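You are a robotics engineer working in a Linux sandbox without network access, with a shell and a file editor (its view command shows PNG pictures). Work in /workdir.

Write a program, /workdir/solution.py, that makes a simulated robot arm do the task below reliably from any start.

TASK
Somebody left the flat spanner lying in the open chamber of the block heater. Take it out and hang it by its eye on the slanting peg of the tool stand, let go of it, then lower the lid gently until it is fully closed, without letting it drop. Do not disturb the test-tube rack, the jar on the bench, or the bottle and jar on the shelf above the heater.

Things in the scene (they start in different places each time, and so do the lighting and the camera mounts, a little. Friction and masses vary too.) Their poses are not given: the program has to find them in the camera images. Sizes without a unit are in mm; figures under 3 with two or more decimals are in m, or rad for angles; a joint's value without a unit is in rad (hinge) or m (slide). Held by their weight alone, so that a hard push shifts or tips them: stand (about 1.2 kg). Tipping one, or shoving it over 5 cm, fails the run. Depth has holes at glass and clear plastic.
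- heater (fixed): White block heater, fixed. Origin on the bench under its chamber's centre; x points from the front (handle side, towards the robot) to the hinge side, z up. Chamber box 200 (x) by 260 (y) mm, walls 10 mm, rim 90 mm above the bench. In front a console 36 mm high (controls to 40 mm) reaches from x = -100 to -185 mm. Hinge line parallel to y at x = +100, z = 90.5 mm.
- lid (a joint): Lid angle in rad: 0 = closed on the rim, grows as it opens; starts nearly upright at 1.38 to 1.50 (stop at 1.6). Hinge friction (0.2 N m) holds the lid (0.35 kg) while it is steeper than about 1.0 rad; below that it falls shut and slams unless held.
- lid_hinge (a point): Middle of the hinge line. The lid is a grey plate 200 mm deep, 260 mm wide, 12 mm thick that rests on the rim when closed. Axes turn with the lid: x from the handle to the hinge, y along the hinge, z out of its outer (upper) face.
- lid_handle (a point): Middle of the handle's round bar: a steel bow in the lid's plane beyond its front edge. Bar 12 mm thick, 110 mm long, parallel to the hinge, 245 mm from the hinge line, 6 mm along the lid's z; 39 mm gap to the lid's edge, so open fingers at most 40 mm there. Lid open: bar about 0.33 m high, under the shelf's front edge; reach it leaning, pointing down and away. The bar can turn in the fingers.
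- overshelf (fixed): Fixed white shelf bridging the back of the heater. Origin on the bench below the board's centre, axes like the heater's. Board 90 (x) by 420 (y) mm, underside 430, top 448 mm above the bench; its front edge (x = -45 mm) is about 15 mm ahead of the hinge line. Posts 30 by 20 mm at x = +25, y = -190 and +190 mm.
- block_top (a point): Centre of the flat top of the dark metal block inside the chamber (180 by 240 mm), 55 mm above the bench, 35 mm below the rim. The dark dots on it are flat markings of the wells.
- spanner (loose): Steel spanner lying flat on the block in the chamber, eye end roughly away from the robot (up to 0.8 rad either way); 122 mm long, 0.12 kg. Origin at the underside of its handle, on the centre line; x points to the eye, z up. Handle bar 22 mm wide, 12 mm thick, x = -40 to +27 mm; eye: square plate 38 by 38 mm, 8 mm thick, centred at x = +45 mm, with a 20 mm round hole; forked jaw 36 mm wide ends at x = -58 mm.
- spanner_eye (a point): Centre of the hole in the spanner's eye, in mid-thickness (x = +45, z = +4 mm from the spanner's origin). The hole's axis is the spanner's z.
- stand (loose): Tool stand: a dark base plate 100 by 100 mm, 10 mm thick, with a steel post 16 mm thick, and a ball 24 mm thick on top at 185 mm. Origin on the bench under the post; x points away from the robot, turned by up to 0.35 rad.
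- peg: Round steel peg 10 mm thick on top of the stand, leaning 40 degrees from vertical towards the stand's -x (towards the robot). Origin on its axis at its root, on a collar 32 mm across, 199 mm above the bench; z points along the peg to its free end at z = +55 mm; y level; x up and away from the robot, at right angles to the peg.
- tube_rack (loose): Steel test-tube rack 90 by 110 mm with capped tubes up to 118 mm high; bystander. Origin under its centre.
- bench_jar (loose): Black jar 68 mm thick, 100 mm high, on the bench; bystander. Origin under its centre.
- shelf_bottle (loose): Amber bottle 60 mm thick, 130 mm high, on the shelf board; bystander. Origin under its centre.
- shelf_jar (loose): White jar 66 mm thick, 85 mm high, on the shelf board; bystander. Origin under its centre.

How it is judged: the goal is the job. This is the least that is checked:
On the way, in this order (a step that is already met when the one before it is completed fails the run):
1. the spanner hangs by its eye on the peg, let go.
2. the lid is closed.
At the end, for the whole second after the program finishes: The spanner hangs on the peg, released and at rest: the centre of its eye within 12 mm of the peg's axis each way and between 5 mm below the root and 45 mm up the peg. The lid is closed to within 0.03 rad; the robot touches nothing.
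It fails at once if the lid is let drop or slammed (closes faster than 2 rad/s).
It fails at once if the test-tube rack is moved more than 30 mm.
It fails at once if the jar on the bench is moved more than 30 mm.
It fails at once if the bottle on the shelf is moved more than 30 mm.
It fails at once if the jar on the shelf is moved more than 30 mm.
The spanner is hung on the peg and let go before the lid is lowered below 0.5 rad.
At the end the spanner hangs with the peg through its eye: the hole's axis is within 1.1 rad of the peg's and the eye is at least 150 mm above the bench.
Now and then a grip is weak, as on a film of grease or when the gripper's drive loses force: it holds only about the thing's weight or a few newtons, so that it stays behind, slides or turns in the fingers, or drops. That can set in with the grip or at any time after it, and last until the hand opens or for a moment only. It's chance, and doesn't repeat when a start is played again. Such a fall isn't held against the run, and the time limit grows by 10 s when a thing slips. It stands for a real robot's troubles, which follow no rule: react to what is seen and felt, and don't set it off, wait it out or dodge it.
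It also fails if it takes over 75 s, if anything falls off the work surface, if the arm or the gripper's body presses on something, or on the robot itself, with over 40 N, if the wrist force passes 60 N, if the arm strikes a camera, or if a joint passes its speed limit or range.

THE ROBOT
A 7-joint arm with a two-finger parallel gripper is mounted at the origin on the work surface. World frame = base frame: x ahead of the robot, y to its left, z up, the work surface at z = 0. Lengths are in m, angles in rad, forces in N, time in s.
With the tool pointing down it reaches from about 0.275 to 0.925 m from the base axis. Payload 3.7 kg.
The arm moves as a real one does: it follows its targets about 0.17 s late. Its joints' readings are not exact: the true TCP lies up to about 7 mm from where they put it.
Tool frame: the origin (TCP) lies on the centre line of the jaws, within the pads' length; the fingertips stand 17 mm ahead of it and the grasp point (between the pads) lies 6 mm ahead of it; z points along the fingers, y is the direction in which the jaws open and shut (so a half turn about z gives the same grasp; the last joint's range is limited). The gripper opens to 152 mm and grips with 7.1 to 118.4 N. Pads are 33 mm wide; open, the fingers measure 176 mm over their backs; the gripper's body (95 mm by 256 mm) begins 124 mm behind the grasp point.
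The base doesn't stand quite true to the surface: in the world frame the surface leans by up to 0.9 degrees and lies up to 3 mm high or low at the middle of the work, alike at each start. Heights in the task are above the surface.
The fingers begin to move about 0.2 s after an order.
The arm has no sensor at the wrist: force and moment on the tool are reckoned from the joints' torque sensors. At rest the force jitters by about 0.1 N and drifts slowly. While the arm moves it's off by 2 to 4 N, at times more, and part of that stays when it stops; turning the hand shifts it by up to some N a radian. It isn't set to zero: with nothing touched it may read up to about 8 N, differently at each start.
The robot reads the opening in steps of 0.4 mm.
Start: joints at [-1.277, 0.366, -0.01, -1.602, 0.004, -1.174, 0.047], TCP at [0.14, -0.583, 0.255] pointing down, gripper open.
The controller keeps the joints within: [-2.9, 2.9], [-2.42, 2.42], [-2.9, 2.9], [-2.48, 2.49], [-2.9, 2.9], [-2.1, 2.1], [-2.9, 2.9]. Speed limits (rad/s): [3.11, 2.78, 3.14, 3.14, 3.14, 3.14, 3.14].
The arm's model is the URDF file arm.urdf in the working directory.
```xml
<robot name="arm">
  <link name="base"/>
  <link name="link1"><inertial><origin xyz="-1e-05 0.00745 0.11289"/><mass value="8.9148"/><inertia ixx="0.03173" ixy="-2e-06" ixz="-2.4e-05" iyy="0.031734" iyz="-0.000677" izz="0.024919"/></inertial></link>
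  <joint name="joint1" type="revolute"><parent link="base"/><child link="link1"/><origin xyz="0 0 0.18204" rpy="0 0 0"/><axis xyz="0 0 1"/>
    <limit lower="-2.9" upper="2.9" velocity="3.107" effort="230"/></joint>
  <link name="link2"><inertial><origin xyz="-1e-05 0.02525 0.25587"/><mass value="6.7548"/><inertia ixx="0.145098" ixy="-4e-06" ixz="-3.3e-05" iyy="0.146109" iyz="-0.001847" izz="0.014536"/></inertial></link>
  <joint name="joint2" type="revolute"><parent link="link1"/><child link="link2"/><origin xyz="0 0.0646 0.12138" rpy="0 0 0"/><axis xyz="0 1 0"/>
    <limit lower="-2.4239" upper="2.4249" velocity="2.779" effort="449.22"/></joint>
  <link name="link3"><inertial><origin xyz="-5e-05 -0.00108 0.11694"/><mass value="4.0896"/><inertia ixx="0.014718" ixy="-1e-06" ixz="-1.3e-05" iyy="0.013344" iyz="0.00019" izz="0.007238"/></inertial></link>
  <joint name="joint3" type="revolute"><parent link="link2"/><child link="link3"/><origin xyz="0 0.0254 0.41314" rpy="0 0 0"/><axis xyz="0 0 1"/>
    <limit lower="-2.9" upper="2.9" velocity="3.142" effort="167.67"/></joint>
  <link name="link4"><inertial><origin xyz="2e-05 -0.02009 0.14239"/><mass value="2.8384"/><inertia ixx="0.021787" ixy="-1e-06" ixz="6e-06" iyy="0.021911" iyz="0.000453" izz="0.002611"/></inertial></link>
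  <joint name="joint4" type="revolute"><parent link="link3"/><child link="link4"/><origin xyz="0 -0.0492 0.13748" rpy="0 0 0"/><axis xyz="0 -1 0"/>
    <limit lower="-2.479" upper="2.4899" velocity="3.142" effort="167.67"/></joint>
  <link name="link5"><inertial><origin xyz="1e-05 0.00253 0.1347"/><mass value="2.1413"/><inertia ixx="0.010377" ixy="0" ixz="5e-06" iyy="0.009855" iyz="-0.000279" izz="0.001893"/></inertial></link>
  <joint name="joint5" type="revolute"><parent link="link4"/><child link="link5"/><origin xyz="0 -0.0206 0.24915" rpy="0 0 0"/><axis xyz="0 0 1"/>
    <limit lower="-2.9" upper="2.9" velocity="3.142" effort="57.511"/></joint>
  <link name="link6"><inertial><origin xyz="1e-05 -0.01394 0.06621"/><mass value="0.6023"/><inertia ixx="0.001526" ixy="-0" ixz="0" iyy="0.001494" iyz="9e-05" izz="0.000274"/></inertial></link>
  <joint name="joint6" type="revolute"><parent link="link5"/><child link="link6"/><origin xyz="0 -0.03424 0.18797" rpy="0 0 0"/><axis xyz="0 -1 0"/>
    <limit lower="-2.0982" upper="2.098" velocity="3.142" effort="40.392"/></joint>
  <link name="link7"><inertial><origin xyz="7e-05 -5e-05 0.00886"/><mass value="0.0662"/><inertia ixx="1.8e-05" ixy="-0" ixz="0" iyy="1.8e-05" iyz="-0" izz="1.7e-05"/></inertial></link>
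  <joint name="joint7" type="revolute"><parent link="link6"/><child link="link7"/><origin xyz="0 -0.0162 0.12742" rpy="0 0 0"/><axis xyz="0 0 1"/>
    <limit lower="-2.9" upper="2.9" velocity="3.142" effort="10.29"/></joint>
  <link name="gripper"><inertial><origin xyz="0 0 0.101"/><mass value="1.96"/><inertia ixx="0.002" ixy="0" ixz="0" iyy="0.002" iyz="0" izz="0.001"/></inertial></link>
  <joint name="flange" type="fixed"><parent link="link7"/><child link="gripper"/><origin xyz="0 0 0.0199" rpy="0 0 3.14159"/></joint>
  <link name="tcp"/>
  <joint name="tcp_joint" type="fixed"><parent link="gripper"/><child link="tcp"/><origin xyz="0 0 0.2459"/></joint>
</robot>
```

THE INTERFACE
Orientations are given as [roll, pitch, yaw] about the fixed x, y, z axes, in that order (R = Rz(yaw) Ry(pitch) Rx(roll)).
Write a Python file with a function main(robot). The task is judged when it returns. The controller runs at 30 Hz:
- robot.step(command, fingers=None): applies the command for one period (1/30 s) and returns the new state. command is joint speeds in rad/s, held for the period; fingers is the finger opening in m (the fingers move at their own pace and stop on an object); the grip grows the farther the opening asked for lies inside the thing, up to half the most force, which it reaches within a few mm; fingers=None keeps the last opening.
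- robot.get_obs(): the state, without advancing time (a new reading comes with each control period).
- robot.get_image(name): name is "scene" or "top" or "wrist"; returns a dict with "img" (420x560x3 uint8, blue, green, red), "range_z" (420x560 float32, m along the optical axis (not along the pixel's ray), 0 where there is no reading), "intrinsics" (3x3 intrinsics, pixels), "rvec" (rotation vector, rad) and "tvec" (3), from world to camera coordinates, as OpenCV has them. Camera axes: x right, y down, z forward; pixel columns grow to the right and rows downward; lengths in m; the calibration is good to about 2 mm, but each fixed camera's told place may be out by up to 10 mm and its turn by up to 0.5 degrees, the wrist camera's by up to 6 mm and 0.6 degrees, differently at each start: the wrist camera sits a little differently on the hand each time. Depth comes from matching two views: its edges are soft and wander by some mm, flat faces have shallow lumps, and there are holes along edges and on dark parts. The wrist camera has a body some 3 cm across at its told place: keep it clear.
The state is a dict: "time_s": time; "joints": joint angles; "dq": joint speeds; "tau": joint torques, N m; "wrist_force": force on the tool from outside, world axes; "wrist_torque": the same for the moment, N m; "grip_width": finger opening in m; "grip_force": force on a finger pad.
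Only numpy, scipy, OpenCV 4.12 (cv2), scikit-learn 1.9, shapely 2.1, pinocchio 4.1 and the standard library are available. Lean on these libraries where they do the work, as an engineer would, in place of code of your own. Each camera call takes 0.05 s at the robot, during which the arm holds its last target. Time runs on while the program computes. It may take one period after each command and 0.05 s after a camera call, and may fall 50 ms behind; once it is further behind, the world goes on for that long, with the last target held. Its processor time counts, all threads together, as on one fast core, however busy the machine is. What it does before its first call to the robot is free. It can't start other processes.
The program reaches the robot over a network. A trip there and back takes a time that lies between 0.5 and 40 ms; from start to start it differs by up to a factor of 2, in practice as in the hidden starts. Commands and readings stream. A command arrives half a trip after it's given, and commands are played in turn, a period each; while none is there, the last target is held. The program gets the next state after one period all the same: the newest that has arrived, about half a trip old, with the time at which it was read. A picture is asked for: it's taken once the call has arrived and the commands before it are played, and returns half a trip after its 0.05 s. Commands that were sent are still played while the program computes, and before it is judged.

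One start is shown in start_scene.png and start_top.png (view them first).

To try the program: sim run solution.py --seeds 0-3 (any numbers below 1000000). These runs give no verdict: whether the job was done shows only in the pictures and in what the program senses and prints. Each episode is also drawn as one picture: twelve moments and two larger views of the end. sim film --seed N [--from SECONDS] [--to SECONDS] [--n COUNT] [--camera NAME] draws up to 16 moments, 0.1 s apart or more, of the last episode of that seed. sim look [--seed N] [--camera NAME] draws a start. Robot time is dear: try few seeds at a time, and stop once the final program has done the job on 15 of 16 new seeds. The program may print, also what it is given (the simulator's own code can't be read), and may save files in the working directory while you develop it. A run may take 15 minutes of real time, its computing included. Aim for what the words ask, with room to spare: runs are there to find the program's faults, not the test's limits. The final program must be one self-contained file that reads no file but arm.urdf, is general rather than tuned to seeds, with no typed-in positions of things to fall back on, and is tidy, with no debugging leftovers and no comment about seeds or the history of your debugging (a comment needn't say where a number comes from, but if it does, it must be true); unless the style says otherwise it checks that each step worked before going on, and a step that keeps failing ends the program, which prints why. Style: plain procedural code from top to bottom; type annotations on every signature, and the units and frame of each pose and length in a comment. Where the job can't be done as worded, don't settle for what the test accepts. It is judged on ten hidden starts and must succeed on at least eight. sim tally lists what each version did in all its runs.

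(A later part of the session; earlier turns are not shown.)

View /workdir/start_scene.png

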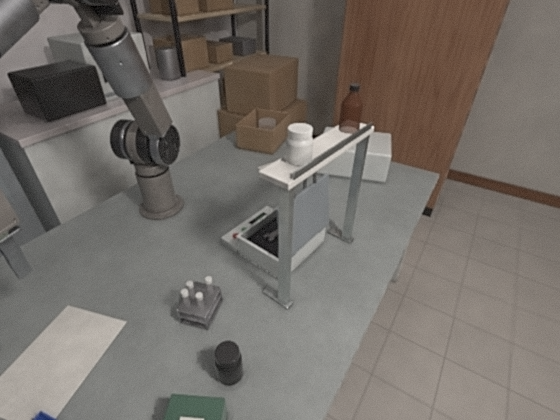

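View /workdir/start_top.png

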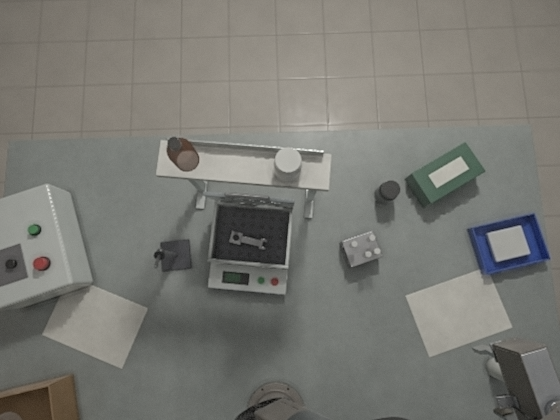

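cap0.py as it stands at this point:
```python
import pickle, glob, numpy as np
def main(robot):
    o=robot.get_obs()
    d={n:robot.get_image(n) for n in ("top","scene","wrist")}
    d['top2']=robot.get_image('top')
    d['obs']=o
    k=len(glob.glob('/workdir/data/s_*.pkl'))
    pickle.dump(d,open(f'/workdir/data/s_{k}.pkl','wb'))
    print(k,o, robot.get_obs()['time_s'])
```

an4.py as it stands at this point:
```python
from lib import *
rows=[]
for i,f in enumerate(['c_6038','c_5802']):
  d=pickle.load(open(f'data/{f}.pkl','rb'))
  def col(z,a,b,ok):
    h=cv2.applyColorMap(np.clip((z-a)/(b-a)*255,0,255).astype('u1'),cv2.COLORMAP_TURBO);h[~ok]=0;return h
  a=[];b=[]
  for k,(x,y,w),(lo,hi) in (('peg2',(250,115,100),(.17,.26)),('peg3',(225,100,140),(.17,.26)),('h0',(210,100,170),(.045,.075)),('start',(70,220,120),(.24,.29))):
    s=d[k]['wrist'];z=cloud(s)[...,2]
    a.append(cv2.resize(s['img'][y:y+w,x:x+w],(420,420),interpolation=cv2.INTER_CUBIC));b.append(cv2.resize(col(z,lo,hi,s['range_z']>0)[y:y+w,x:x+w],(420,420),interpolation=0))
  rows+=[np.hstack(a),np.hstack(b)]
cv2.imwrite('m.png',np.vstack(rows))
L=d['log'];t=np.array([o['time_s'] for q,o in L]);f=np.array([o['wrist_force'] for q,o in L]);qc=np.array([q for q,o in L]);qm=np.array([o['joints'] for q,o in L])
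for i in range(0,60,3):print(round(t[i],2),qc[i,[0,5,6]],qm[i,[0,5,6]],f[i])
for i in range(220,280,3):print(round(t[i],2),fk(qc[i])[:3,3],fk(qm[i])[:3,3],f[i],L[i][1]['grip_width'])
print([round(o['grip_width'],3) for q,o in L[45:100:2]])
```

```bash
cd /workdir; cat > solution.py <<'E'
"""Hang the spanner from the block heater on the tool stand, then close the heater's lid.

Units are m, rad, N and s. A pose is a 4x4 matrix that maps the named thing's own frame into
the world (robot base) frame, unless its comment names another frame. The frames of the tool,
heater, spanner, stand and peg are those of the task description. The "eye" frame has the
spanner's axes and its origin in the middle of the hole.
"""
import itertools
import os
from dataclasses import dataclass
from typing import Any

import cv2
import numpy as np
import pinocchio as pin
from scipy import ndimage
from scipy.optimize import least_squares
from scipy.spatial.transform import Rotation

Array = np.ndarray
cv2.setNumThreads(1)

# ---------------------------------------------------------------- the robot
URDF = pin.buildModelFromUrdf(os.path.join(os.path.dirname(os.path.abspath(__file__)), "arm.urdf"))
URDF_DATA = URDF.createData()
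TCP_FRAME = URDF.getFrameId("tcp")
PERIOD = 1 / 30  # s
JOINT_RANGE = np.array([2.83, 2.3, 2.83, 2.43, 2.83, 2.03, 2.83])  # rad, either way, with a margin
JOINT_SPEED = 1.9  # rad/s, peak in planned moves
ELBOW_UP = np.array([0.0, 0.1, 0.0, -1.9, 0.0, -0.9, 0.0])  # rad, joints to start a search from
FINGERTIP_Z = 0.017  # m, tool frame
PAD_HALF_WIDTH = 0.0165  # m, along the tool's x
PAD_BACK_Z = -0.0165  # m, tool frame
FINGER_THICKNESS = 0.012  # m, along the tool's y
HAND_FACE_X = 0.0305  # m, tool frame: the side of the gripper's body that the wrist camera sees
WIDE_OPEN = 0.152  # m, finger opening
HAND_BOXES = np.array([  # m, tool frame: lower and upper corners of the parts behind the fingers
    [[-0.032, -0.128, -0.257], [0.032, 0.128, -0.145]],  # body
    [[-0.048, -0.110, -0.150], [0.048, 0.110, -0.118]],  # finger carriages
    [[0.030, -0.025, -0.250], [0.095, 0.020, -0.205]],  # camera
    [[-0.040, -0.040, -0.350], [0.040, 0.040, -0.250]],  # last link
    [[-0.085, -0.085, -0.450], [0.085, 0.085, -0.340]],  # wrist
])
HAND_MARGIN = 0.012  # m, kept free around those parts
TRAVEL_HEIGHT = 0.34  # m, world z of the TCP between work places: over the peg and the bystanders

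# ---------------------------------------------------------------- the things
BLOCK_Z = 0.055  # m, heater frame
HINGE = np.array([0.100, 0.0, 0.0905])  # m, heater frame
SHELF_X, SHELF_TOP_Z = 0.130, 0.448  # m, heater frame: centre of the board's top
LID_THICKNESS = 0.012  # m
BAR_REACH, BAR_LIFT, BAR_RADIUS = 0.245, 0.006, 0.006  # m: from the hinge, along the lid's z, radius
HANDLE_WIDTH, HANDLE_TOP_Z = 0.022, 0.012  # m, spanner frame
EYE_CENTRE = np.array([0.045, 0.0, 0.004])  # m, spanner frame
GRASP_X = -0.004  # m, spanner frame: on the handle, close to the centre of mass
PEG_ROOT_Z = 0.199  # m, stand frame
PEG_LEAN = np.radians(40)  # rad from vertical
PEG_LENGTH, PEG_RADIUS, COLLAR_RADIUS = 0.055, 0.005, 0.016  # m

ATTEMPTS = 4


class Failure(Exception):
    """A step cannot be done; the message says why."""


@dataclass
class Arm:
    robot: Any
    state: dict  # the newest readings
    target: Array  # rad, the joint angles ordered so far
    camera_shift: Array  # m, tool frame: from the wrist camera's told place to its true place
    last_gripped: Array  # m, world: the TCP when the pads last pressed on something


@dataclass
class View:
    image: Array  # colour, float, lightly smoothed
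    intrinsics: Array  # pixels
    camera: Array  # pose of the camera
    tool: Array  # pose of the tool when the picture was taken
    depth: Array  # m along the optical axis for each pixel, NaN without a reading
    points: Array  # m, world, for each pixel, NaN without a reading


@dataclass
class Model:
    edges: Array  # rows of point (m), direction, signed cylinder radius (m), in the thing's frame
    faces: Array  # rows of point (m) and surface normal, in the thing's frame


# ================================================================ geometry
def shift(x: float = 0.0, y: float = 0.0, z: float = 0.0) -> Array:
    """Pure translation by x, y, z (m)."""
    pose = np.eye(4)
    pose[:3, 3] = x, y, z
    return pose


def turn(axis: str, angle: float) -> Array:
    """Pure rotation by angle (rad) about the axis "x", "y" or "z"."""
    pose = np.eye(4)
    pose[:3, :3] = pin.exp3(angle * np.eye(3)["xyz".index(axis)])
    return pose


def apply(pose: Array, points: Array) -> Array:
    """Points (m) from the pose's own frame into the frame that the pose is given in."""
    return points @ pose[:3, :3].T + pose[:3, 3]


def local(pose: Array, points: Array) -> Array:
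    """Points (m) from the frame that the pose is given in into the pose's own frame."""
    return (points - pose[:3, 3]) @ pose[:3, :3]


def leaning(lean: float) -> Array:
    """Tool orientation: pointing down and, by lean (rad), towards +x; camera on the +x side."""
    return turn("y", -lean) @ turn("x", np.pi)


def grid(*axes: Any) -> Array:
    """All points (m) that combine the given x, y and z values."""
    return np.stack(np.meshgrid(*axes, indexing="ij"), -1).reshape(-1, 3).astype(float)


def peg_pose(stand: Array) -> Array:
    """Pose of the peg, from that of the stand."""
    return stand @ shift(z=PEG_ROOT_Z) @ turn("y", -PEG_LEAN)


def lid_pose(heater: Array, angle: float) -> Array:
    """Pose of the lid (origin on the hinge) when it is open by angle (rad)."""
    return heater @ shift(*HINGE) @ turn("y", angle)


# ================================================================ kinematics and motion
def tool_pose(joints: Array) -> Array:
    """Pose of the tool at these joint angles (rad)."""
    pin.forwardKinematics(URDF, URDF_DATA, joints)
    return pin.updateFramePlacement(URDF, URDF_DATA, TCP_FRAME).homogeneous


def solve_joints(pose: Array, start: Array) -> Array:
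    """Joint angles (rad) near start for a tool pose; the spare freedom keeps the elbow upright."""
    joints = start.copy()
    for _ in range(60):
        now = tool_pose(joints)
        error = np.r_[pose[:3, 3] - now[:3, 3], pin.log3(pose[:3, :3] @ now[:3, :3].T)]
        if np.abs(error).max() < 2e-5:
            break
        jacobian = pin.computeFrameJacobian(URDF, URDF_DATA, joints, TCP_FRAME, pin.LOCAL_WORLD_ALIGNED)
        task = np.vstack([jacobian, 0.02 * np.eye(7)[2], 0.002 * np.eye(7)])
        change = np.linalg.solve(task.T @ task, task.T @ np.r_[error, -0.02 * joints[2], np.zeros(7)])
        joints += change * min(1.0, 0.3 / np.abs(change).max())
    return joints


def posture(pose: Array) -> Array:
    """The elbow-up joint angles (rad) for a tool pose, whatever the arm's present ones."""
    start = ELBOW_UP.copy()
    start[0] = np.arctan2(pose[1, 3], pose[0, 3])
    start[6] = np.angle(np.exp(1j * (start[0] - np.arctan2(pose[1, 0], pose[0, 0]))))
    joints = solve_joints(pose, start)
    joints[6] = np.angle(np.exp(1j * joints[6]))
    return joints


def reachable(pose: Array) -> bool:
    """Whether the tool can take the pose with all joints well within their range."""
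    joints = posture(pose)
    return bool(np.all(np.abs(joints) < JOINT_RANGE - 0.03) and joints[5] < -0.15
                and np.abs(tool_pose(joints) - pose).max() < 1e-3)


def plan_path(start: Array, poses: list[Array]) -> Array:
    """Closely spaced joint angles (rad) that take the TCP along straight lines through the poses."""
    path = [start]
    for goal in poses:
        # The last joint's turn is interpolated on its own, so that it never winds past its stop.
        begin, spin_from, spin_to = tool_pose(path[-1]), path[-1][6], posture(goal)[6]
        frame_from, frame_to = begin @ turn("z", -spin_from), goal @ turn("z", -spin_to)
        swing = pin.log3(frame_from[:3, :3].T @ frame_to[:3, :3])
        line = goal[:3, 3] - begin[:3, 3]  # m, world
        count = 2 + int(max(np.linalg.norm(line) / 0.01, np.linalg.norm(swing) / 0.04))
        for share in np.linspace(0, 1, count)[1:]:
            pose = shift(*(begin[:3, 3] + share * line))
            pose[:3, :3] = frame_from[:3, :3] @ pin.exp3(share * swing)
            path.append(solve_joints(pose @ turn("z", spin_from + share * (spin_to - spin_from)), path[-1]))
    if np.any(np.abs(path) > JOINT_RANGE + 0.04):
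        raise Failure("a move would take a joint out of its range")
    return np.array(path)


def time_path(path: Array, speed: float) -> Array:
    """One row of joint angles (rad) per period along the path, the TCP no faster than speed (m/s)."""
    places = np.array([tool_pose(joints)[:3, 3] for joints in path])  # m, world
    spans = np.maximum(np.linalg.norm(np.diff(places, axis=0), axis=1) / speed,
                       np.abs(np.diff(path, axis=0)).max(axis=1) / JOINT_SPEED)  # s
    times = np.r_[0, np.cumsum(spans + 1e-6)]
    ramp = 3 if speed < 0.03 else 5 if speed < 0.15 else 9  # periods to speed up and to round corners
    ticks = np.arange(-ramp, times[-1] / PERIOD + ramp + 1) * PERIOD
    rows = np.column_stack([np.interp(ticks, times, column) for column in path.T])
    for _ in range(2):
        rows = ndimage.uniform_filter1d(rows, ramp, axis=0, mode="nearest")
    return rows


def step(arm: Arm, joints: Array, fingers: float | None = None) -> None:
    """Spend one period moving the target to joints (rad); fingers is an opening (m)."""
    speeds = np.clip((joints - arm.target) / PERIOD, -2.3, 2.3)  # rad/s
    arm.state = arm.robot.step(speeds, fingers)
    arm.target = arm.target + speeds * PERIOD
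    if arm.state["grip_force"] > 1.0:
        arm.last_gripped = tool_pose(arm.state["joints"])[:3, 3]


def hold(arm: Arm, seconds: float, fingers: float | None = None) -> None:
    """Stay put for a time (s); fingers is an opening (m)."""
    for _ in range(round(seconds / PERIOD)):
        step(arm, arm.target, fingers)


def settle(arm: Arm) -> None:
    """Wait until the arm has caught up with its target."""
    hold(arm, 0.3)
    for _ in range(15):
        if np.abs(arm.state["joints"] - arm.target).max() < 0.003 and np.abs(arm.state["dq"]).max() < 0.015:
            return
        step(arm, arm.target)


def set_fingers(arm: Arm, opening: float) -> float:
    """Order an opening (m), wait until the fingers have stopped, and return their opening (m)."""
    hold(arm, 0.35, opening)
    for _ in range(12):
        before = arm.state["grip_width"]
        hold(arm, 0.1)
        if abs(arm.state["grip_width"] - before) < 0.0005:
            break
    return arm.state["grip_width"]


def move(arm: Arm, poses: list[Array], speed: float = 0.45, fingers: float | None = None) -> None:
    """Move the tool through the poses at up to speed (m/s) and settle; fingers is an opening (m)."""
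    for joints in time_path(plan_path(arm.target, poses), speed):
        step(arm, joints, fingers)
    settle(arm)


def move_until_touch(arm: Arm, goal: Array, speed: float, force: float) -> bool:
    """Move the tool towards the goal pose at speed (m/s). If it meets more than force (N),
    stop where it is, and return True."""
    ahead = goal[:3, 3] - tool_pose(arm.target)[:3, 3]  # world
    ahead /= np.linalg.norm(ahead)
    rows = time_path(plan_path(arm.target, [goal]), speed)
    rest = arm.state["wrist_force"]  # N, world
    for joints in [*rows, *[rows[-1]] * 8]:
        step(arm, joints)
        if (rest - arm.state["wrist_force"]) @ ahead > force:
            step(arm, arm.state["joints"])
            settle(arm)
            return True
    return False


def travel(arm: Arm, heater: Array, goal: Array, fingers: float | None = None) -> None:
    """Move the tool to the goal pose by a way that stays high and in front of the lid and shelf."""
    corners = []
    for pose in (tool_pose(arm.target), goal):
        corner = pose.copy()
        corner[0, 3] = min(corner[0, 3], heater[0, 3] - 0.11)
        corner[2, 3] = max(corner[2, 3], TRAVEL_HEIGHT)
        corners.append(corner)
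    move(arm, [*corners, goal], fingers=fingers)


# ================================================================ pictures and model fitting
def look(arm: Arm, name: str = "wrist") -> View:
    """Take a picture with the arm at rest."""
    shot = arm.robot.get_image(name)
    tool = tool_pose(arm.state["joints"])
    camera = np.eye(4)
    camera[:3, :3] = Rotation.from_rotvec(np.ravel(shot["rvec"])).as_matrix().T
    camera[:3, 3] = -camera[:3, :3] @ np.ravel(shot["tvec"])
    if name == "wrist":
        camera[:3, 3] += tool[:3, :3] @ arm.camera_shift
    intrinsics = np.asarray(shot["intrinsics"], float)
    depth = np.where(shot["range_z"] > 0, shot["range_z"], np.nan)
    rows, columns = np.indices(depth.shape)
    rays = np.dstack([columns, rows, np.ones_like(rows)]) @ np.linalg.inv(intrinsics).T
    image = cv2.GaussianBlur(shot["img"].astype(np.float32), (0, 0), 0.7)
    return View(image, intrinsics, camera, tool, depth, apply(camera, rays * depth[..., None]))


def all_points(view: View) -> Array:
    """Every point (m, world) that has a depth reading."""
    return view.points[np.isfinite(view.depth)]


def scene_points(view: View) -> Array:
    """The points (m, world) of a wrist view that lie beyond the fingers and what they hold."""
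    points = all_points(view)
    return points[local(view.tool, points)[:, 2] > FINGERTIP_Z + 0.02]


def project(view: View, points: Array) -> tuple[Array, Array]:
    """Pixel (column, row) and depth (m) of points (m, world)."""
    seen = local(view.camera, points) @ view.intrinsics.T
    return (seen[..., :2] / seen[..., 2:]).astype(np.float32), seen[..., 2]


def read_pixels(table: Array, pixels: Array) -> Array:
    """The entries of a per-pixel table at the nearest pixels; NaN outside the picture."""
    columns, rows = np.rint(pixels).astype(int).T
    inside = (columns >= 0) & (columns < table.shape[1]) & (rows >= 0) & (rows < table.shape[0])
    values = table[np.where(inside, rows, 0), np.where(inside, columns, 0)]
    values[~inside] = np.nan
    return values


def line_edges(corners: Any, spacing: float = 0.002, radius: float = 0.0) -> Array:
    """Edge samples every spacing (m) along a chain of corners (m), sparing the corners."""
    rows = []
    for begin, end in itertools.pairwise(np.array(corners, float)):
        length = np.linalg.norm(end - begin)
        for share in np.linspace(0, 1, int(length / spacing) + 1)[1:-1]:
            rows.append(np.r_[begin + share * (end - begin), (end - begin) / length, radius])
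    return np.array(rows)


def circle_edges(centre: Any, radius: float, count: int) -> Array:
    """Edge samples on a circle (centre and radius in m) that is level in the thing's frame."""
    angles = np.linspace(0, 2 * np.pi, count, endpoint=False)
    cos, sin, zero = np.cos(angles), np.sin(angles), np.zeros(count)
    return np.column_stack([centre + radius * np.column_stack([cos, sin, zero]), -sin, cos, zero, zero])


def rectangle_edges(half_x: float, half_y: float, z: float, spacing: float) -> Array:
    """Edge samples on a level rectangle around the z axis; all lengths in m."""
    signs = [(1, 1), (1, -1), (-1, -1), (-1, 1), (1, 1)]
    return line_edges([(a * half_x, b * half_y, z) for a, b in signs], spacing)


def facing(points: Array, normal: Any = (0, 0, 1)) -> Array:
    """Face samples at the points (m), all with the same normal."""
    return np.column_stack([points, np.tile(normal, (len(points), 1))])


def placed(pose: Array, samples: Array) -> Array:
    """Edge or face samples from the pose's own frame into the frame that the pose is given in."""
    return np.column_stack([apply(pose, samples[:, :3]), samples[:, 3:6] @ pose[:3, :3].T, samples[:, 6:]])


def match_edges(view: View, edges: Array, reach: float) -> tuple[Array, Array, Array]:
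    """Search up to reach (m) across each unhidden edge sample (world) for the sharpest change of
    colour. Returns the samples' points (m), the directions searched and the distances found (m)."""
    across = np.cross(edges[:, :3] - view.camera[:3, 3], edges[:, 3:6])
    across /= np.linalg.norm(across, axis=1, keepdims=True)
    points = edges[:, :3] + across * edges[:, 6:]
    offsets = np.linspace(-reach, reach, 31)
    pixels, depth = project(view, points[:, None] + offsets[:, None] * across[:, None])
    nearest = cv2.erode(np.nan_to_num(view.depth, nan=9.0), np.ones((5, 5), np.uint8))
    visible = read_pixels(nearest, pixels[:, 15]) > depth[:, 15] - 0.02
    colours = cv2.remap(view.image, pixels, None, cv2.INTER_CUBIC, borderMode=cv2.BORDER_REPLICATE)
    change = np.linalg.norm(np.gradient(colours, axis=1), axis=2)
    best = np.argmax(change * np.exp(-0.5 * (offsets / reach) ** 2), axis=1)
    return points[visible], across[visible], offsets[best][visible]


def match_faces(view: View, faces: Array) -> tuple[Array, Array, Array]:
    """Compare face samples (world) with the depth picture. Returns the samples' points (m),
    their normals and how far (m) along these the surface was seen."""
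    seen = read_pixels(view.points, project(view, faces[:, :3])[0])
    gaps = np.sum((seen - faces[:, :3]) * faces[:, 3:], axis=1)
    known = np.isfinite(gaps)
    return faces[known, :3], faces[known, 3:], gaps[known]


def fit_model(view: View, model: Model, guess: Array, slack: Any, reach: float) -> tuple[Array, float]:
    """Refine a thing's pose so that its edges and faces agree with the view.

    slack is the doubt about the guess along (m) and about (rad) the thing's own axes, and reach (m)
    is how far edges are sought at first. Returns the pose and the share of samples that agree."""
    pose, total = guess, np.zeros(6)
    stiffness = np.diag(1 / np.square(slack))
    for span in np.geomspace(reach, 0.002, 6):  # m
        matches = match_edges(view, placed(pose, model.edges), span), match_faces(view, placed(pose, model.faces))
        points, normals, gaps = (np.concatenate(part) for part in zip(*matches))
        normals = normals @ pose[:3, :3]
        rows = np.hstack([normals, np.cross(local(pose, points), normals)])
        change = np.zeros(6)
        for scale in (span, span / 2, span / 3, span / 4):  # m, beyond which a match is distrusted
            weighted = rows.T / (1 + ((gaps - rows @ change) / scale) ** 2) ** 2 / 0.002 ** 2
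            change = np.linalg.solve(weighted @ rows + stiffness, weighted @ gaps - stiffness @ total)
        pose, total = pose @ pin.exp6(change).homogeneous, total + change
    edge_gaps = match_edges(view, placed(pose, model.edges), 0.004)[2]
    face_gaps = match_faces(view, placed(pose, model.faces))[2]
    edge_share = np.sum(np.abs(edge_gaps) < 0.0012) / max(len(edge_gaps), len(model.edges) / 2)
    face_share = np.sum(np.abs(face_gaps) < 0.0025) / max(len(face_gaps), len(model.faces) / 2)
    return pose, float(min(edge_share, face_share))


# ================================================================ models of the things (m, own frames)
def pads_model(opening: float) -> Model:
    """The pads' inner faces in the tool frame, at this opening (m)."""
    edges, faces = [], []
    for y in (-opening / 2, opening / 2):
        outline = [(1, PAD_BACK_Z), (1, FINGERTIP_Z), (-1, FINGERTIP_Z), (-1, PAD_BACK_Z)]
        edges.append(line_edges([(side * PAD_HALF_WIDTH, y, z) for side, z in outline]))
        faces.append(facing(grid(np.linspace(-0.008, 0.008, 5), y, np.linspace(-0.008, 0.004, 5)), (0, 1, 0)))
    return Model(np.vstack(edges), np.vstack(faces))


def heater_model() -> Model:
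    """The top of the dark block between the white walls."""
    top = grid(np.linspace(-0.075, 0.075, 12), np.linspace(-0.105, 0.105, 16), BLOCK_Z)
    return Model(rectangle_edges(0.090, 0.120, BLOCK_Z, 0.005), facing(top))


def eye_model() -> Model:
    """The upper side of the spanner's eye plate, in the eye frame."""
    plate = line_edges([(-0.019, 0.019, 0.004), (0.019, 0.019, 0.004), (0.019, -0.019, 0.004), (-0.019, -0.019, 0.004)])
    ring = grid([-0.012, 0.0, 0.014], [-0.014, 0.014], 0.004), grid(0.0145, [-0.007, 0.0, 0.007], 0.004)
    corners = grid([-0.010, -0.006, 0.008, 0.012], [-0.013, 0.013], 0.004)
    return Model(np.vstack([plate, circle_edges((0, 0, 0.004), 0.010, 40)]), facing(np.vstack([*ring, corners])))


def spanner_model() -> Model:
    """The spanner as seen from above, whichever side is up."""
    edges = [placed(shift(*EYE_CENTRE), eye_model().edges)]
    for side in (-1, 1):
        edges.append(line_edges([(x, side * HANDLE_WIDTH / 2, HANDLE_TOP_Z) for x in (0.026, -0.038)]))
        edges.append(line_edges([(x, side * 0.018, HANDLE_TOP_Z) for x in (-0.040, -0.058)]))
    top = grid(np.linspace(-0.038, 0.020, 20), [-0.005, 0.0, 0.005], HANDLE_TOP_Z)
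    return Model(np.vstack(edges), facing(top))


def peg_model() -> Model:
    """The peg and its collar, in the peg frame."""
    sides = [line_edges([(0, 0, 0.005), (0, 0, PEG_LENGTH)], radius=side * PEG_RADIUS) for side in (-1, 1)]
    rims = [circle_edges((0, 0, 0), COLLAR_RADIUS, 48), circle_edges((0, 0, PEG_LENGTH), PEG_RADIUS, 32)]
    return Model(np.vstack(sides + rims), facing(circle_edges((0, 0, 0), 0.012, 32)[:, :3]))


def stand_model() -> Model:
    """The base plate and the peg."""
    peg, on_stand = peg_model(), peg_pose(np.eye(4))
    plate = facing(rectangle_edges(0.04, 0.04, 0.010, 0.008)[:, :3])
    return Model(np.vstack([rectangle_edges(0.05, 0.05, 0.010, 0.004), placed(on_stand, peg.edges)]),
                 np.vstack([plate, placed(on_stand, peg.faces)]))


# ================================================================ finding the things
def calibrate_wrist_camera(arm: Arm) -> None:
    """Find the wrist camera's true place on the hand from where it sees the open pads."""
    view = look(arm)
    points = local(view.tool, all_points(view))  # m, tool frame
    body = points[(points[:, 2] < -0.155) & (np.abs(points[:, 1]) < 0.03)]
    pads = points[(np.abs(points[:, 2]) < 0.008) & (np.abs(points[:, 0]) < 0.010)]
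    left, right = pads[pads[:, 1] > 0], pads[pads[:, 1] < 0]
    if min(len(body), len(left), len(right)) < 30:
        raise Failure("the wrist camera does not see the fingers")
    guess = view.tool @ shift(np.median(body[:, 0]) - HAND_FACE_X, (np.median(left[:, 1]) + np.median(right[:, 1])) / 2)
    seen, _ = fit_model(view, pads_model(arm.state["grip_width"]), guess, [0.002, 0.002, 0.004, 1e-4, 1e-4, 1e-4], 0.003)
    arm.camera_shift = -local(view.tool, seen[:3, 3])


def survey(view: View) -> tuple[Array, Array]:
    """Rough poses of the heater and the stand from the top camera."""
    points = all_points(view)
    points = points[(points[:, 0] > 0.3) & (np.abs(points[:, 1]) < 0.5)]  # ahead of the parked arm
    board = points[np.abs(points[:, 2] - SHELF_TOP_Z) < 0.02, :2]
    if len(board) < 500:
        raise Failure("the shelf over the heater is not in sight")
    middle = np.median(board, axis=0)
    board = board[np.linalg.norm(board - middle, axis=1) < 0.3]
    corners = cv2.boxPoints(cv2.minAreaRect(board.astype(np.float32)))
    along = max(corners[1] - corners[0], corners[2] - corners[1], key=np.linalg.norm)
    heater = shift(*corners.mean(axis=0)) @ turn("z", np.arctan(-along[0] / along[1])) @ shift(-SHELF_X)

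    x, y, z = local(heater, points).T
    by_shelf = (x > 0.06) & (np.abs(y) < 0.24)
    tall = points[(z > 0.15) & (z < 0.26) & (np.abs(y) > 0.17) & ~by_shelf, :2]
    if len(tall) < 8:
        raise Failure("the tool stand is not in sight")
    near = np.linalg.norm(tall[:, None] - tall, axis=2) < 0.03
    return heater, shift(*np.median(tall[near[near.sum(axis=1).argmax()]], axis=0))


def centre_stand(view: View, stand: Array) -> Array:
    """Slide and turn the stand's pose on the bench until its peg and collar meet the depth picture."""
    points = local(stand, scene_points(view))  # m, stand frame
    points = points[(np.linalg.norm(points[:, :2], axis=1) < 0.08) & (np.abs(points[:, 2] - 0.22) < 0.03)]
    if len(points) < 100:
        raise Failure("the peg is not in sight")

    def gaps(place: Array) -> Array:
        """Distances (m) to the peg or collar with the stand at x, y (m) and yaw (rad), stand frame."""
        x, y, z = local(peg_pose(shift(*place[:2]) @ turn("z", place[2])), points[::3]).T
        radius = np.hypot(x, y)
        to_peg = np.hypot(radius - PEG_RADIUS, z - np.clip(z, 0, PEG_LENGTH))
        return np.minimum(to_peg, np.hypot(np.maximum(radius - COLLAR_RADIUS, 0), z))

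    start = np.r_[np.median(points[points[:, 2] < 0.215, :2], axis=0), 0.0]
    place = least_squares(gaps, start, loss="soft_l1", f_scale=0.002, x_scale=[1, 1, 25], max_nfev=25).x
    return stand @ shift(*place[:2]) @ turn("z", place[2])


def find_stand(view: View, stand: Array) -> Array:
    """Pose of the stand, from a wrist view from above and a rough pose."""
    slack = [0.005, 0.005, 0.008, 0.01, 0.01, 0.1]
    stand, share = fit_model(view, stand_model(), centre_stand(view, stand), slack, 0.006)
    if share < 0.4:
        raise Failure("the stand does not look as it should")
    return stand


def find_heater(view: View, heater: Array) -> Array:
    """Pose of the heater, from a wrist view into its chamber and a rough pose."""
    x, y, z = local(heater, scene_points(view)).T
    guess = heater @ shift(z=np.median(z[(np.abs(x) < 0.06) & (np.abs(y) < 0.09)]) - BLOCK_Z)
    heater, share = fit_model(view, heater_model(), guess, [0.02, 0.02, 0.01, 0.02, 0.02, 0.08], 0.022)
    if share < 0.4:
        raise Failure("the heater's chamber does not look as it should")
    return heater


def around_hinge(view: View, heater: Array, half_width: float) -> tuple[Array, Array]:
    """Distance (m) from the hinge line and opening angle (rad) of the points within half_width (m)
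    of the heater's middle plane."""
    x, y, z = (local(heater, scene_points(view)) - HINGE).T
    middle = np.abs(y) < half_width
    return np.hypot(x, z)[middle], np.arctan2(z, -x)[middle]


def find_open_lid(view: View, heater: Array) -> float:
    """Angle (rad) of the open lid, from its inner face in a wrist view into the chamber."""
    distance, angle = around_hinge(view, heater, 0.1)
    face = (distance > 0.06) & (distance < 0.19) & (angle > 0.8) & (angle < 1.8)
    if face.sum() < 200:
        raise Failure("the lid does not stand open")
    return float(np.median(angle[face]))


def height_map(view: View, heater: Array, cell: float) -> tuple[Array, Array]:
    """Heights (m) over the bench in square cells (m) that run along the heater's x (rows) and y
    (columns), and the middle of the first cell (m, heater frame)."""
    points = local(heater, scene_points(view))
    points = points[(points[:, 2] > -0.02) & (points[:, 2] < 0.15)]
    corner = points[:, :2].min(axis=0)
    index = np.rint((points[:, :2] - corner) / cell).astype(int)
    heights = np.full(index.max(axis=0) + 1, -1.0, np.float32)
    np.maximum.at(heights, tuple(index.T), points[:, 2])
    nearest = ndimage.distance_transform_edt(heights < -0.5, return_distances=False, return_indices=True)
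    return cv2.medianBlur(heights[tuple(nearest)], 3), corner


def find_spanner(view: View, heater: Array) -> Array | None:
    """Pose of the spanner if it lies flat on something in the wrist view."""
    cell, half = 0.0025, 30  # m; cells from the template's middle to its side
    heights, corner = height_map(view, heater, cell)
    relief = np.minimum(cv2.morphologyEx(heights, cv2.MORPH_TOPHAT, np.ones((23, 23), np.uint8)), 0.022)
    relief = np.pad(relief, half)
    u, v = (np.indices((2 * half + 1, 2 * half + 1)) - half) * cell  # m
    matches = []
    for yaw in np.linspace(-np.pi, np.pi, 40, endpoint=False):
        x, y = u * np.cos(yaw) + v * np.sin(yaw), np.abs(v * np.cos(yaw) - u * np.sin(yaw))  # m, spanner frame
        eye = (np.abs(x - EYE_CENTRE[0]) < 0.019) & (y < 0.019) & (np.hypot(x - EYE_CENTRE[0], y) > 0.010)
        handle = (x > -0.046) & (x < 0.027) & (y < HANDLE_WIDTH / 2)
        fork = (x > -0.058) & (x < -0.040) & (y > 0.009) & (y < 0.018)
        template = np.maximum(0.010 * eye, 0.013 * (handle | fork)).astype(np.float32)
        mask = ((np.abs(x - 0.003) < 0.066) & (y < 0.023)).astype(np.float32)
        misfit = cv2.matchTemplate(relief, template, cv2.TM_SQDIFF, mask=mask) / np.sum(template ** 2)
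        index = np.unravel_index(misfit.argmin(), misfit.shape)
        place = shift(*(corner + cell * np.array(index)), heights[index] - HANDLE_TOP_Z)  # heater frame
        matches.append((misfit[index], heater @ place @ turn("z", yaw)))
    matches.sort(key=lambda match: match[0])
    slack = [0.01, 0.01, 0.01, 0.05, 0.2, 0.2]
    fits = [fit_model(view, spanner_model(), guess, slack, 0.006) for misfit, guess in matches[:4] if misfit < 0.7]
    pose, share = max(fits, key=lambda fit: fit[1], default=(None, 0.0))
    return pose if share > 0.55 else None


def find_held_eye(view: View, expected: Array) -> Array | None:
    """Pose of the held spanner's eye in the tool frame, sought around the expected one (tool frame).
    None if the spanner is gone or has slipped too far in the fingers."""
    slack = [0.01, 0.003, 0.01, 0.02, 0.15, 0.02]
    best, best_share = None, 0.55
    for pitch, slide in itertools.product((0.0, -0.2, 0.2), (0.0, -0.008, 0.008)):  # rad, m
        guess = view.tool @ turn("y", pitch) @ expected @ shift(slide)
        eye, share = fit_model(view, eye_model(), guess, slack, 0.005)
        if share > best_share:
            best, best_share = np.linalg.inv(view.tool) @ eye, share
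        if best_share > 0.75:
            break
    return best


def spanner_hangs(view: View, stand: Array) -> bool:
    """Whether something of the spanner's size hangs in the air below the peg, clear of the post."""
    x, y, z = local(stand, scene_points(view)).T
    below = (x > -0.08) & (x < 0.01) & (np.abs(y) < 0.05) & (np.hypot(x, y) > 0.014) & (z > 0.11) & (z < 0.175)
    return bool(below.sum() > 250)


def find_bar(view: View, heater: Array) -> Array | None:
    """Middle of the handle's bar (m, world), or None if the lid is not standing open."""
    distance, angle = around_hinge(view, heater, 0.035)
    bar = (np.abs(distance - BAR_REACH) < 0.018) & (angle > 0.5) & (angle < 1.75)
    if bar.sum() < 100:
        return None
    lid = lid_pose(heater, np.median(angle[bar]))
    surface = apply(lid, np.array([-np.median(distance[bar]), 0.0, 0.0]))  # m, world
    ray = surface - view.camera[:3, 3]
    return surface + 0.8 * BAR_RADIUS * ray / np.linalg.norm(ray)


def lid_is_closed(view: View, heater: Array) -> bool:
    """Whether the lid's outer face lies level over the chamber in a wrist view from above."""
    x, y, z = local(heater, scene_points(view)).T
    face = (np.abs(x) < 0.085) & (np.abs(y) < 0.1) & (np.abs(z - HINGE[2] - LID_THICKNESS) < 0.012)
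    return bool(face.sum() > 5000 and np.ptp(x[face]) > 0.12 and -np.polyfit(x[face], z[face], 1)[0] < 0.02)


# ================================================================ planning
def fixture_points(heater: Array, lid_angle: float, stand: Array) -> Array:
    """Points (m, world) on the tall things: lid, handle, shelf with its load and posts, and stand."""
    across = np.linspace(-1, 1, 15)
    plate = grid(np.linspace(-0.2, -0.04, 9), 0.13 * across, 0.0)
    bar = grid(-BAR_REACH - BAR_RADIUS, 0.06 * across, 0.0)
    board = grid([0.085, 0.13], 0.21 * across, [0.43, SHELF_TOP_Z])
    load = grid(0.095, 0.21 * across, np.linspace(0.47, 0.58, 4))
    posts = grid(0.14, [-0.2, -0.18, 0.18, 0.2], np.linspace(0, 0.43, 22))
    post = grid([-0.008, 0.008], [-0.008, 0.008], np.linspace(0.02, 0.2, 13))
    return np.vstack([apply(lid_pose(heater, lid_angle), np.vstack([plate, bar])),
                      apply(heater, np.vstack([board, load, posts])),
                      apply(stand, post), apply(peg_pose(stand), peg_model().edges[::4, :3])])


def raised_points(view: View, spanner: Array) -> Array:
    """A thinned set of the points (m, world) near the spanner that stand clearly higher than it."""
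    points = local(spanner, scene_points(view))
    points = points[(points[:, 2] > HANDLE_TOP_Z + 0.008) & (np.abs(points[:, :2]).max(axis=1) < 0.16)]
    cubes, counts = np.unique(np.rint(points[::2] / 0.005), axis=0, return_counts=True)
    return apply(spanner, 0.005 * cubes[counts > 2])


def hand_is_clear(pose: Array, opening: float, obstacles: Array) -> bool:
    """Whether the hand at this tool pose and opening (m) keeps away from the points (m, world)."""
    back = opening / 2 + FINGER_THICKNESS + 0.003  # m, tool y
    fingers = [[[-0.020, -back, -0.04], [0.020, back, FINGERTIP_Z]],
               [[-0.024, -back - 0.018, -0.12], [0.024, back + 0.018, -0.04]]]  # m, tool frame
    boxes = np.vstack([HAND_BOXES + [[-HAND_MARGIN], [HAND_MARGIN]], fingers])
    points = local(pose, obstacles)
    return not any(np.all((points > low) & (points < high), axis=1).any() for low, high in boxes)


def grasp_pose(spanner: Array, twist: float, pitch: float, roll: float, opening: float, gap: float) -> Array:
    """Tool pose over the handle: twisted about the spanner's z, then pitched and rolled (rad), with
    the lowest corner of the fingers, at this opening (m), a gap (m) above the spanner's underside."""
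    frame = turn("z", twist) @ turn("x", roll) @ leaning(pitch)  # spanner frame
    back = opening / 2 + 0.7 * FINGER_THICKNESS
    corners = apply(frame, grid([-PAD_HALF_WIDTH, PAD_HALF_WIDTH], [-back, back], 0.0))
    return spanner @ shift(GRASP_X, 0, gap - corners[:, 2].min()) @ frame @ shift(z=-FINGERTIP_Z)


def way_up(grasp: Array) -> list[Array]:
    """Tool poses above a grasp pose: straight up past the chamber's rim, then up and away from the lid."""
    return [shift(z=0.045) @ grasp, shift(-0.04, 0, 0.11) @ grasp]


def approach_opening(twist: float) -> float:
    """Finger opening (m) that fits around the handle when the hand is twisted (rad) against it."""
    return 0.040 + 0.05 * abs(twist)


def plan_grasp(spanner: Array, obstacles: Array) -> tuple[float, float, float]:
    """The squarest grasp that has room: its twist, pitch and roll (rad). The broad hand does not fit
    upright beside the lid; a twist is harmless, as the closing jaws turn the spanner into line."""
    options = itertools.product((0, -0.25, 0.25, -0.5, 0.5), np.radians([0, -5, 4, -10, 8, 12, -15, 16, 20, 25]),
                                np.radians([0, -3, 3, -6, 6, -9, 9]))
    for twist, pitch, roll in sorted(options, key=lambda o: abs(o[0]) / 0.5 + (o[1] / 0.15) ** 2 + (o[2] / 0.1) ** 2):
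        opening = approach_opening(twist)
        grasp = grasp_pose(spanner, twist, pitch, roll, opening, 0.0)
        poses = [grasp, *way_up(grasp)]
        if all(hand_is_clear(pose, opening, obstacles) for pose in poses) and all(map(reachable, poses)):
            return twist, pitch, roll
    raise Failure("there is no room for the hand around the spanner")


def threading_pose(peg: Array, attitude: Array, eye: Array, height: float) -> Array:
    """Tool pose that puts the eye (pose in the tool frame) on the peg's axis, a height (m) above its
    root, with this attitude (pose in the peg frame)."""
    return peg @ shift(z=height) @ attitude @ np.linalg.inv(eye)


def sighting_pose(peg: Array, attitude: Array, eye: Array) -> Array:
    """Tool pose close to the start of threading, from which the camera sees the peg beside the eye."""
    return threading_pose(peg, attitude, eye, PEG_LENGTH + 0.045) @ shift(y=-0.048 * np.sign(peg[1, 3]))


def plan_threading(peg: Array, eye: Array, obstacles: Array) -> Array:
    """Attitude of the eye (pose in the peg frame) that is within reach and as near as can be to square
    on the peg with the handle pointing down. eye is its pose in the tool frame."""
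    options = itertools.product(np.radians([0, 4, 8, 12, 16, 20]), np.radians([0, -15, 15, -30, 30, -45, 45, -60, 60]))
    for tilt, spin in sorted(options, key=lambda o: (o[0] / 0.15) ** 2 + (o[1] / 0.55) ** 2):
        attitude = turn("y", tilt) @ turn("z", spin)
        poses = [threading_pose(peg, attitude, eye, height) for height in (0.012, PEG_LENGTH + 0.02)]
        poses.append(sighting_pose(peg, attitude, eye))
        if all(map(reachable, poses)) and all(hand_is_clear(pose, HANDLE_WIDTH, obstacles) for pose in poses):
            return attitude
    raise Failure("the peg is out of reach with the spanner held like this")


# ================================================================ the spanner
def overhead_pose(heater: Array, spot: Array) -> Array:
    """Tool pose from which the wrist camera looks straight down on a spot (m, world)."""
    x, y, _ = local(heater, spot)
    return heater @ shift(np.clip(x - 0.10, -0.33, -0.10), y, TRAVEL_HEIGHT - 0.02) @ leaning(0.2)


def search_spanner(arm: Arm, heater: Array, stand: Array) -> tuple[Array, View]:
    """Look for the spanner below where it was last held, then wherever else it can have got to.
    Returns its pose and the view that shows it."""
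    spots = [arm.last_gripped, heater[:3, 3], stand[:3, 3]]  # m, world
    spots += [spot - [0.2, 0, 0] for spot in spots[1:]]
    for spot in spots:
        travel(arm, heater, overhead_pose(heater, spot), WIDE_OPEN)
        view = look(arm)
        spanner = find_spanner(view, heater)
        if spanner is not None:
            return spanner, view
    raise Failure("the spanner is nowhere to be seen lying flat")


def holds_spanner(arm: Arm) -> bool:
    """Whether the closed fingers stand as far apart as the handle is wide."""
    return abs(arm.state["grip_width"] - HANDLE_WIDTH) < 0.003


def pick_spanner(arm: Arm, spanner: Array, obstacles: Array) -> tuple[Array, Array | None]:
    """Grasp the spanner and lift it. Returns the tool pose of the grasp, and the pose of the eye in
    the tool frame, which is None unless the spanner is held well."""
    twist, pitch, roll = plan_grasp(spanner, obstacles)
    opening = approach_opening(twist)
    hover = grasp_pose(spanner, twist, pitch, roll, opening, 0.004)
    move(arm, [way_up(hover)[1]], fingers=opening)
    move(arm, [way_up(hover)[0], hover], 0.14)
    if twist:
        set_fingers(arm, HANDLE_WIDTH - 0.004)
        opening = set_fingers(arm, HANDLE_WIDTH + 0.010)
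    move_until_touch(arm, grasp_pose(spanner, twist, pitch, roll, opening, -0.004), 0.008, 6.0)
    grasp = shift(z=0.001) @ tool_pose(arm.state["joints"])
    move(arm, [grasp], 0.02)
    set_fingers(arm, 0.0)
    if not holds_spanner(arm):
        set_fingers(arm, approach_opening(twist))
    move(arm, way_up(grasp), 0.14)
    if not holds_spanner(arm):
        return grasp, None
    squared = grasp_pose(np.eye(4), 0.0, pitch, 0.0, HANDLE_WIDTH, 0.002)  # spanner frame
    return grasp, find_held_eye(look(arm), np.linalg.inv(squared) @ shift(*EYE_CENTRE))


def put_back(arm: Arm, heater: Array, grasp: Array) -> None:
    """Lay a badly held spanner down again where it was grasped (a tool pose)."""
    above = way_up(grasp)[1]
    if np.linalg.norm(tool_pose(arm.target)[:3, 3] - above[:3, 3]) > 0.01:
        travel(arm, heater, above)
    move(arm, [shift(z=0.075) @ grasp], 0.14)
    move_until_touch(arm, shift(z=0.002) @ grasp, 0.025, 6.0)
    set_fingers(arm, 0.055)
    move(arm, way_up(shift(z=0.04) @ grasp), 0.25)


def thread_spanner(arm: Arm, heater: Array, stand: Array, eye: Array, obstacles: Array) -> bool:
    """Carry the spanner (eye is its pose in the tool frame) to the stand and slide its eye down the
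    peg. Returns whether that worked; if not, the hand is clear of the peg."""
    peg = peg_pose(stand)
    attitude = plan_threading(peg, eye, obstacles)
    travel(arm, heater, sighting_pose(peg, attitude, eye))
    for _ in range(2):
        view = look(arm)
        eye = find_held_eye(view, eye) if holds_spanner(arm) else None
        if eye is None:
            return False
        guess = peg_pose(centre_stand(view, stand))
        peg, share = fit_model(view, peg_model(), guess, [0.005, 0.005, 0.005, 0.05, 0.015, 0.01], 0.004)
        if share < 0.4:
            raise Failure("the peg does not look as it should")
        attitude = plan_threading(peg, eye, obstacles)
        start = threading_pose(peg, attitude, eye, PEG_LENGTH + 0.018)
        move(arm, [start], 0.14)
        now = find_held_eye(look(arm), eye) if holds_spanner(arm) else None
        if now is not None and np.linalg.norm(now[:3, 3] - eye[:3, 3]) < 0.002:
            blocked = (move_until_touch(arm, threading_pose(peg, attitude, eye, PEG_LENGTH - 0.012), 0.02, 4.5)
                       or move_until_touch(arm, threading_pose(peg, attitude, eye, 0.014), 0.035, 4.5))
            reached = local(peg, (tool_pose(arm.state["joints"]) @ eye)[:3, 3])[2]  # m above the root
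            if not blocked or reached < PEG_LENGTH - 0.02:
                return True
            move(arm, [start], 0.06)
        move(arm, [sighting_pose(peg, attitude, eye)], 0.14)
    return False


def release_spanner(arm: Arm, stand: Array) -> bool:
    """Let go, back away along the peg, and tell whether the spanner hangs there."""
    set_fingers(arm, 0.075)
    away = 0.11 * peg_pose(stand)[:3, 2]  # m, world
    here = tool_pose(arm.target)
    move(arm, [shift(*(0.4 * away)) @ here, shift(*(here[:3, 3] + away)) @ leaning(0.55)], 0.2, 0.11)
    return spanner_hangs(look(arm), stand)


def hang_spanner(arm: Arm, heater: Array, stand: Array, view: View) -> None:
    """Get the spanner onto the peg, starting from a wrist view into the chamber."""
    fixtures = fixture_points(heater, find_open_lid(view, heater), stand)
    apart_from_stand = fixtures[np.linalg.norm(fixtures[:, :2] - stand[:2, 3], axis=1) > 0.06]
    spanner = find_spanner(view, heater)
    for _ in range(ATTEMPTS):
        if spanner is None:
            spanner, view = search_spanner(arm, heater, stand)
        grasp, eye = pick_spanner(arm, spanner, np.vstack([fixtures, raised_points(view, spanner)]))
        if eye is not None and thread_spanner(arm, heater, stand, eye, apart_from_stand):
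            if release_spanner(arm, stand):
                return
            print("The spanner did not stay on the peg.")
        elif holds_spanner(arm):
            print("The spanner sits badly in the fingers or does not go onto the peg: laying it down again.")
            put_back(arm, heater, grasp)
        else:
            print("The spanner is not in the fingers.")
        spanner = None
    raise Failure(f"the spanner is not on the peg after {ATTEMPTS} attempts")


# ================================================================ the lid
def handle_pose(heater: Array, angle: float, slip: Array, side: float) -> Array:
    """Tool pose that holds the bar with the lid at angle (rad), moved by slip (m, heater frame).
    The hand leans under the shelf at first and comes upright as the lid closes; side is +1 or -1,
    the side of the heater's y that the camera is on."""
    bar = apply(lid_pose(np.eye(4), angle), np.array([-BAR_REACH, 0.0, BAR_LIFT])) + slip  # m, heater frame
    lean = 0.22 + 0.43 * angle  # rad
    return heater @ shift(*bar) @ leaning(lean) @ turn("z", -side * np.pi / 2)


def lower_lid(arm: Arm, heater: Array, angle: float, slip: Array, side: float) -> float:
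    """Lead the held bar down its arc from angle (rad) until the lid rests on the rim or the bar is
    lost; slip (m, heater frame) is the bar's offset from its arc. Returns the angle reached (rad)."""
    rest = arm.state["wrist_force"]  # N, world
    rate, give, lost, pushes = 0.0, 0.0, 0, []  # rad/s; m outwards; periods without grip; N upwards
    while angle > -0.05 and lost < 6:
        rate = min(rate + 0.8 * PERIOD, 0.42, 0.045 + 1.6 * max(angle - 0.05, 0.0))
        angle -= rate * PERIOD
        force = (arm.state["wrist_force"] - rest) @ heater[:3, :3]  # N, heater frame
        outward = np.array([-np.cos(angle), 0.0, np.sin(angle)])
        # The hinge is not known exactly, so the hand gives way when pulled along the lid.
        pull = force @ outward
        give += PERIOD * 0.0004 * (pull - np.clip(pull, -5.0, 5.0))
        step(arm, solve_joints(handle_pose(heater, angle, slip + give * outward, side), arm.target))
        lost = lost + 1 if arm.state["grip_width"] < 2 * BAR_RADIUS - 0.0015 else 0
        pushes.append(force[2])
        if angle < 0.06 and pushes[-1] - np.median(pushes[-30:]) > 6.0:
            step(arm, arm.state["joints"])
            break
        if np.linalg.norm(force) > 35.0:
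            hold(arm, 0.3, 2 * BAR_RADIUS)
            raise Failure("the lid does not move freely")
    settle(arm)
    return angle


def close_lid(arm: Arm, heater: Array) -> None:
    """Take the lid by its handle, lower it onto the rim, let go, and check that it is closed."""
    side = 1.0 if heater[1, 3] > 0 else -1.0
    for _ in range(ATTEMPTS):
        travel(arm, heater, heater @ shift(-0.04, 0, 0.37) @ leaning(0.65) @ turn("z", -side * np.pi / 2), 0.038)
        bar = find_bar(look(arm), heater)
        if bar is not None:
            x, _, z = local(heater, bar) - HINGE
            angle = np.arctan2(z, -x) - BAR_LIFT / BAR_REACH
            slip = local(heater, bar) - local(heater, handle_pose(heater, angle, np.zeros(3), side)[:3, 3])
            grasp = handle_pose(heater, angle, slip, side)
            move(arm, [grasp @ shift(z=-0.05), grasp], 0.14)
            if abs(set_fingers(arm, 2 * BAR_RADIUS - 0.003) - 2 * BAR_RADIUS) < 0.0025:
                lower_lid(arm, heater, angle, slip, side)
            set_fingers(arm, 0.034)
            move(arm, [tool_pose(arm.target) @ shift(z=-0.06)], 0.25)
        travel(arm, heater, heater @ shift(-0.11, 0, TRAVEL_HEIGHT) @ leaning(0.3) @ turn("z", -side * np.pi / 2))
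        if lid_is_closed(look(arm), heater):
            return
        print("The lid is not closed yet.")
    raise Failure(f"the lid is not closed after {ATTEMPTS} attempts")


# ================================================================ the job
def main(robot: Any) -> None:
    """Find the stand and the heater, hang up the spanner, close the lid."""
    state = robot.get_obs()
    arm = Arm(robot, state, np.array(state["joints"]), np.zeros(3), np.zeros(3))
    try:
        calibrate_wrist_camera(arm)
        heater, stand = survey(look(arm, "top"))

        over_stand = stand @ shift(-0.08, 0, TRAVEL_HEIGHT) @ leaning(0.15)
        gate = shift(heater[0, 3] - 0.18, min(stand[1, 3], -0.3), TRAVEL_HEIGHT) @ leaning(0.15)
        move(arm, [gate, over_stand])
        stand = find_stand(look(arm), stand)

        travel(arm, heater, overhead_pose(heater, heater[:3, 3]))
        view = look(arm)
        heater = find_heater(view, heater)
        arm.last_gripped = heater[:3, 3]

        hang_spanner(arm, heater, stand, view)
        print("The spanner hangs on the peg.")
        close_lid(arm, heater)
        print("The lid is closed.")
    except Failure as reason:
        print(f"Stopped: {reason}.")
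E
cat > off.py <<'E'
import pickle,time,numpy as np,cv2,solution as S
np.set_printoptions(precision=4,suppress=True,linewidth=170)
class R:
    def __init__(s,d):s.d=d
    def get_image(s,n):return s.d[n]
def arm(d,sh=np.zeros(3)):return S.Arm(R(d),d['obs'],d['obs']['joints'],sh,np.zeros(3))
crops=[]
def draw(view,model,pose,txt='',sz=400):
    e=S.placed(pose,model.edges);ac=np.cross(e[:,:3]-view.camera[:3,3],e[:,3:6]);ac/=np.linalg.norm(ac,axis=1,keepdims=True)
    px=S.project(view,e[:,:3]+ac*e[:,6:])[0];c=(px.max(0)+px.min(0))/2;w=np.ptp(px,axis=0).max()+30;k=sz/w
    A=np.array([[k,0,sz/2-k*c[0]],[0,k,sz/2-k*c[1]]]);im=cv2.warpAffine(view.image,A,(sz,sz),flags=cv2.INTER_CUBIC).clip(0,255).astype('u1')
    for p in px@A[:,:2].T+A[:,2]:cv2.circle(im,tuple(np.rint(p).astype(int)),1,(0,0,255),-1)
    cv2.putText(im,txt,(4,16),0,.5,(0,255,255),1);return im
ofit=S.fit_model
def fit(view,model,guess,slack,reach):
    t=time.time();p,s=ofit(view,model,guess,slack,reach);dl=np.linalg.inv(guess)@p
    print('   fit',round(s,2),dl[:3,3]*1000,S.pin.log3(dl[:3,:3]),round(time.time()-t,3));crops.append(draw(view,model,p,f'{s:.2f}'));return p,s
def sheet(name,ims,n=4):
    ims=list(ims)
    while len(ims)%n:ims.append(ims[0]*0)
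    cv2.imwrite(name,np.vstack([np.hstack(ims[i:i+n]) for i in range(0,len(ims),n)]))
if __name__=='__main__':
  S.fit_model=fit
  ims=[]
  for k in range(8):
    d=pickle.load(open(f'data/s_{k}.pkl','rb'));a=arm(d);S.calibrate_wrist_camera(a);h,st=S.survey(S.look(a,'top'))
    print(k,a.camera_shift*1000,h[:2,3],np.arctan2(h[1,0],h[0,0]),st[:2,3])
    a.camera_shift*=1;v=S.look(a);m=S.pads_model(d['obs']['grip_width']);n=len(m.edges)//2
    ims+=[draw(v,S.Model(m.edges[:n],0),v.tool),draw(v,S.Model(m.edges[n:],0),v.tool)]
  sheet('m.png',ims);crops.clear()
  for f in ['c_6038','c_5802']:
    d=pickle.load(open(f'data/{f}.pkl','rb'));a=arm(d['start']);S.calibrate_wrist_camera(a);h,st=S.survey(S.look(a,'top'));crops.pop()
    V=lambda k:S.look(arm(d[k],a.camera_shift))
    st=S.find_stand(V('peg3'),st);print('stand',st[:3])
    v=V('peg2');peg,s=S.fit_model(v,S.peg_model(),S.peg_pose(S.centre_stand(v,st)),[0.005, 0.005, 0.005, 0.05, 0.015, 0.01],.004);print((np.linalg.inv(S.peg_pose(st))@peg)[:3])
    v=V('h0');h=S.find_heater(v,h);print('heater',h[:3],S.find_open_lid(v,h))
    t=time.time();sp=S.find_spanner(v,h);print(time.time()-t,(np.linalg.inv(h)@sp)[:3]);del crops[-3:]
    t=time.time();print(S.plan_grasp(sp,np.vstack([S.fixture_points(h,S.find_open_lid(v,h),st),S.raised_points(v,sp)])),time.time()-t)
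    print((np.linalg.inv(h)@S.find_spanner(V('h1'),h))[:3]);del crops[-4:]
    b=S.local(h,S.find_bar(V('lid'),h))-S.HINGE;print(b,np.hypot(b[0],b[2]),np.arctan2(b[2],-b[0])-.0245)
  sheet('m2.png',crops)
E
python3 off.py
```

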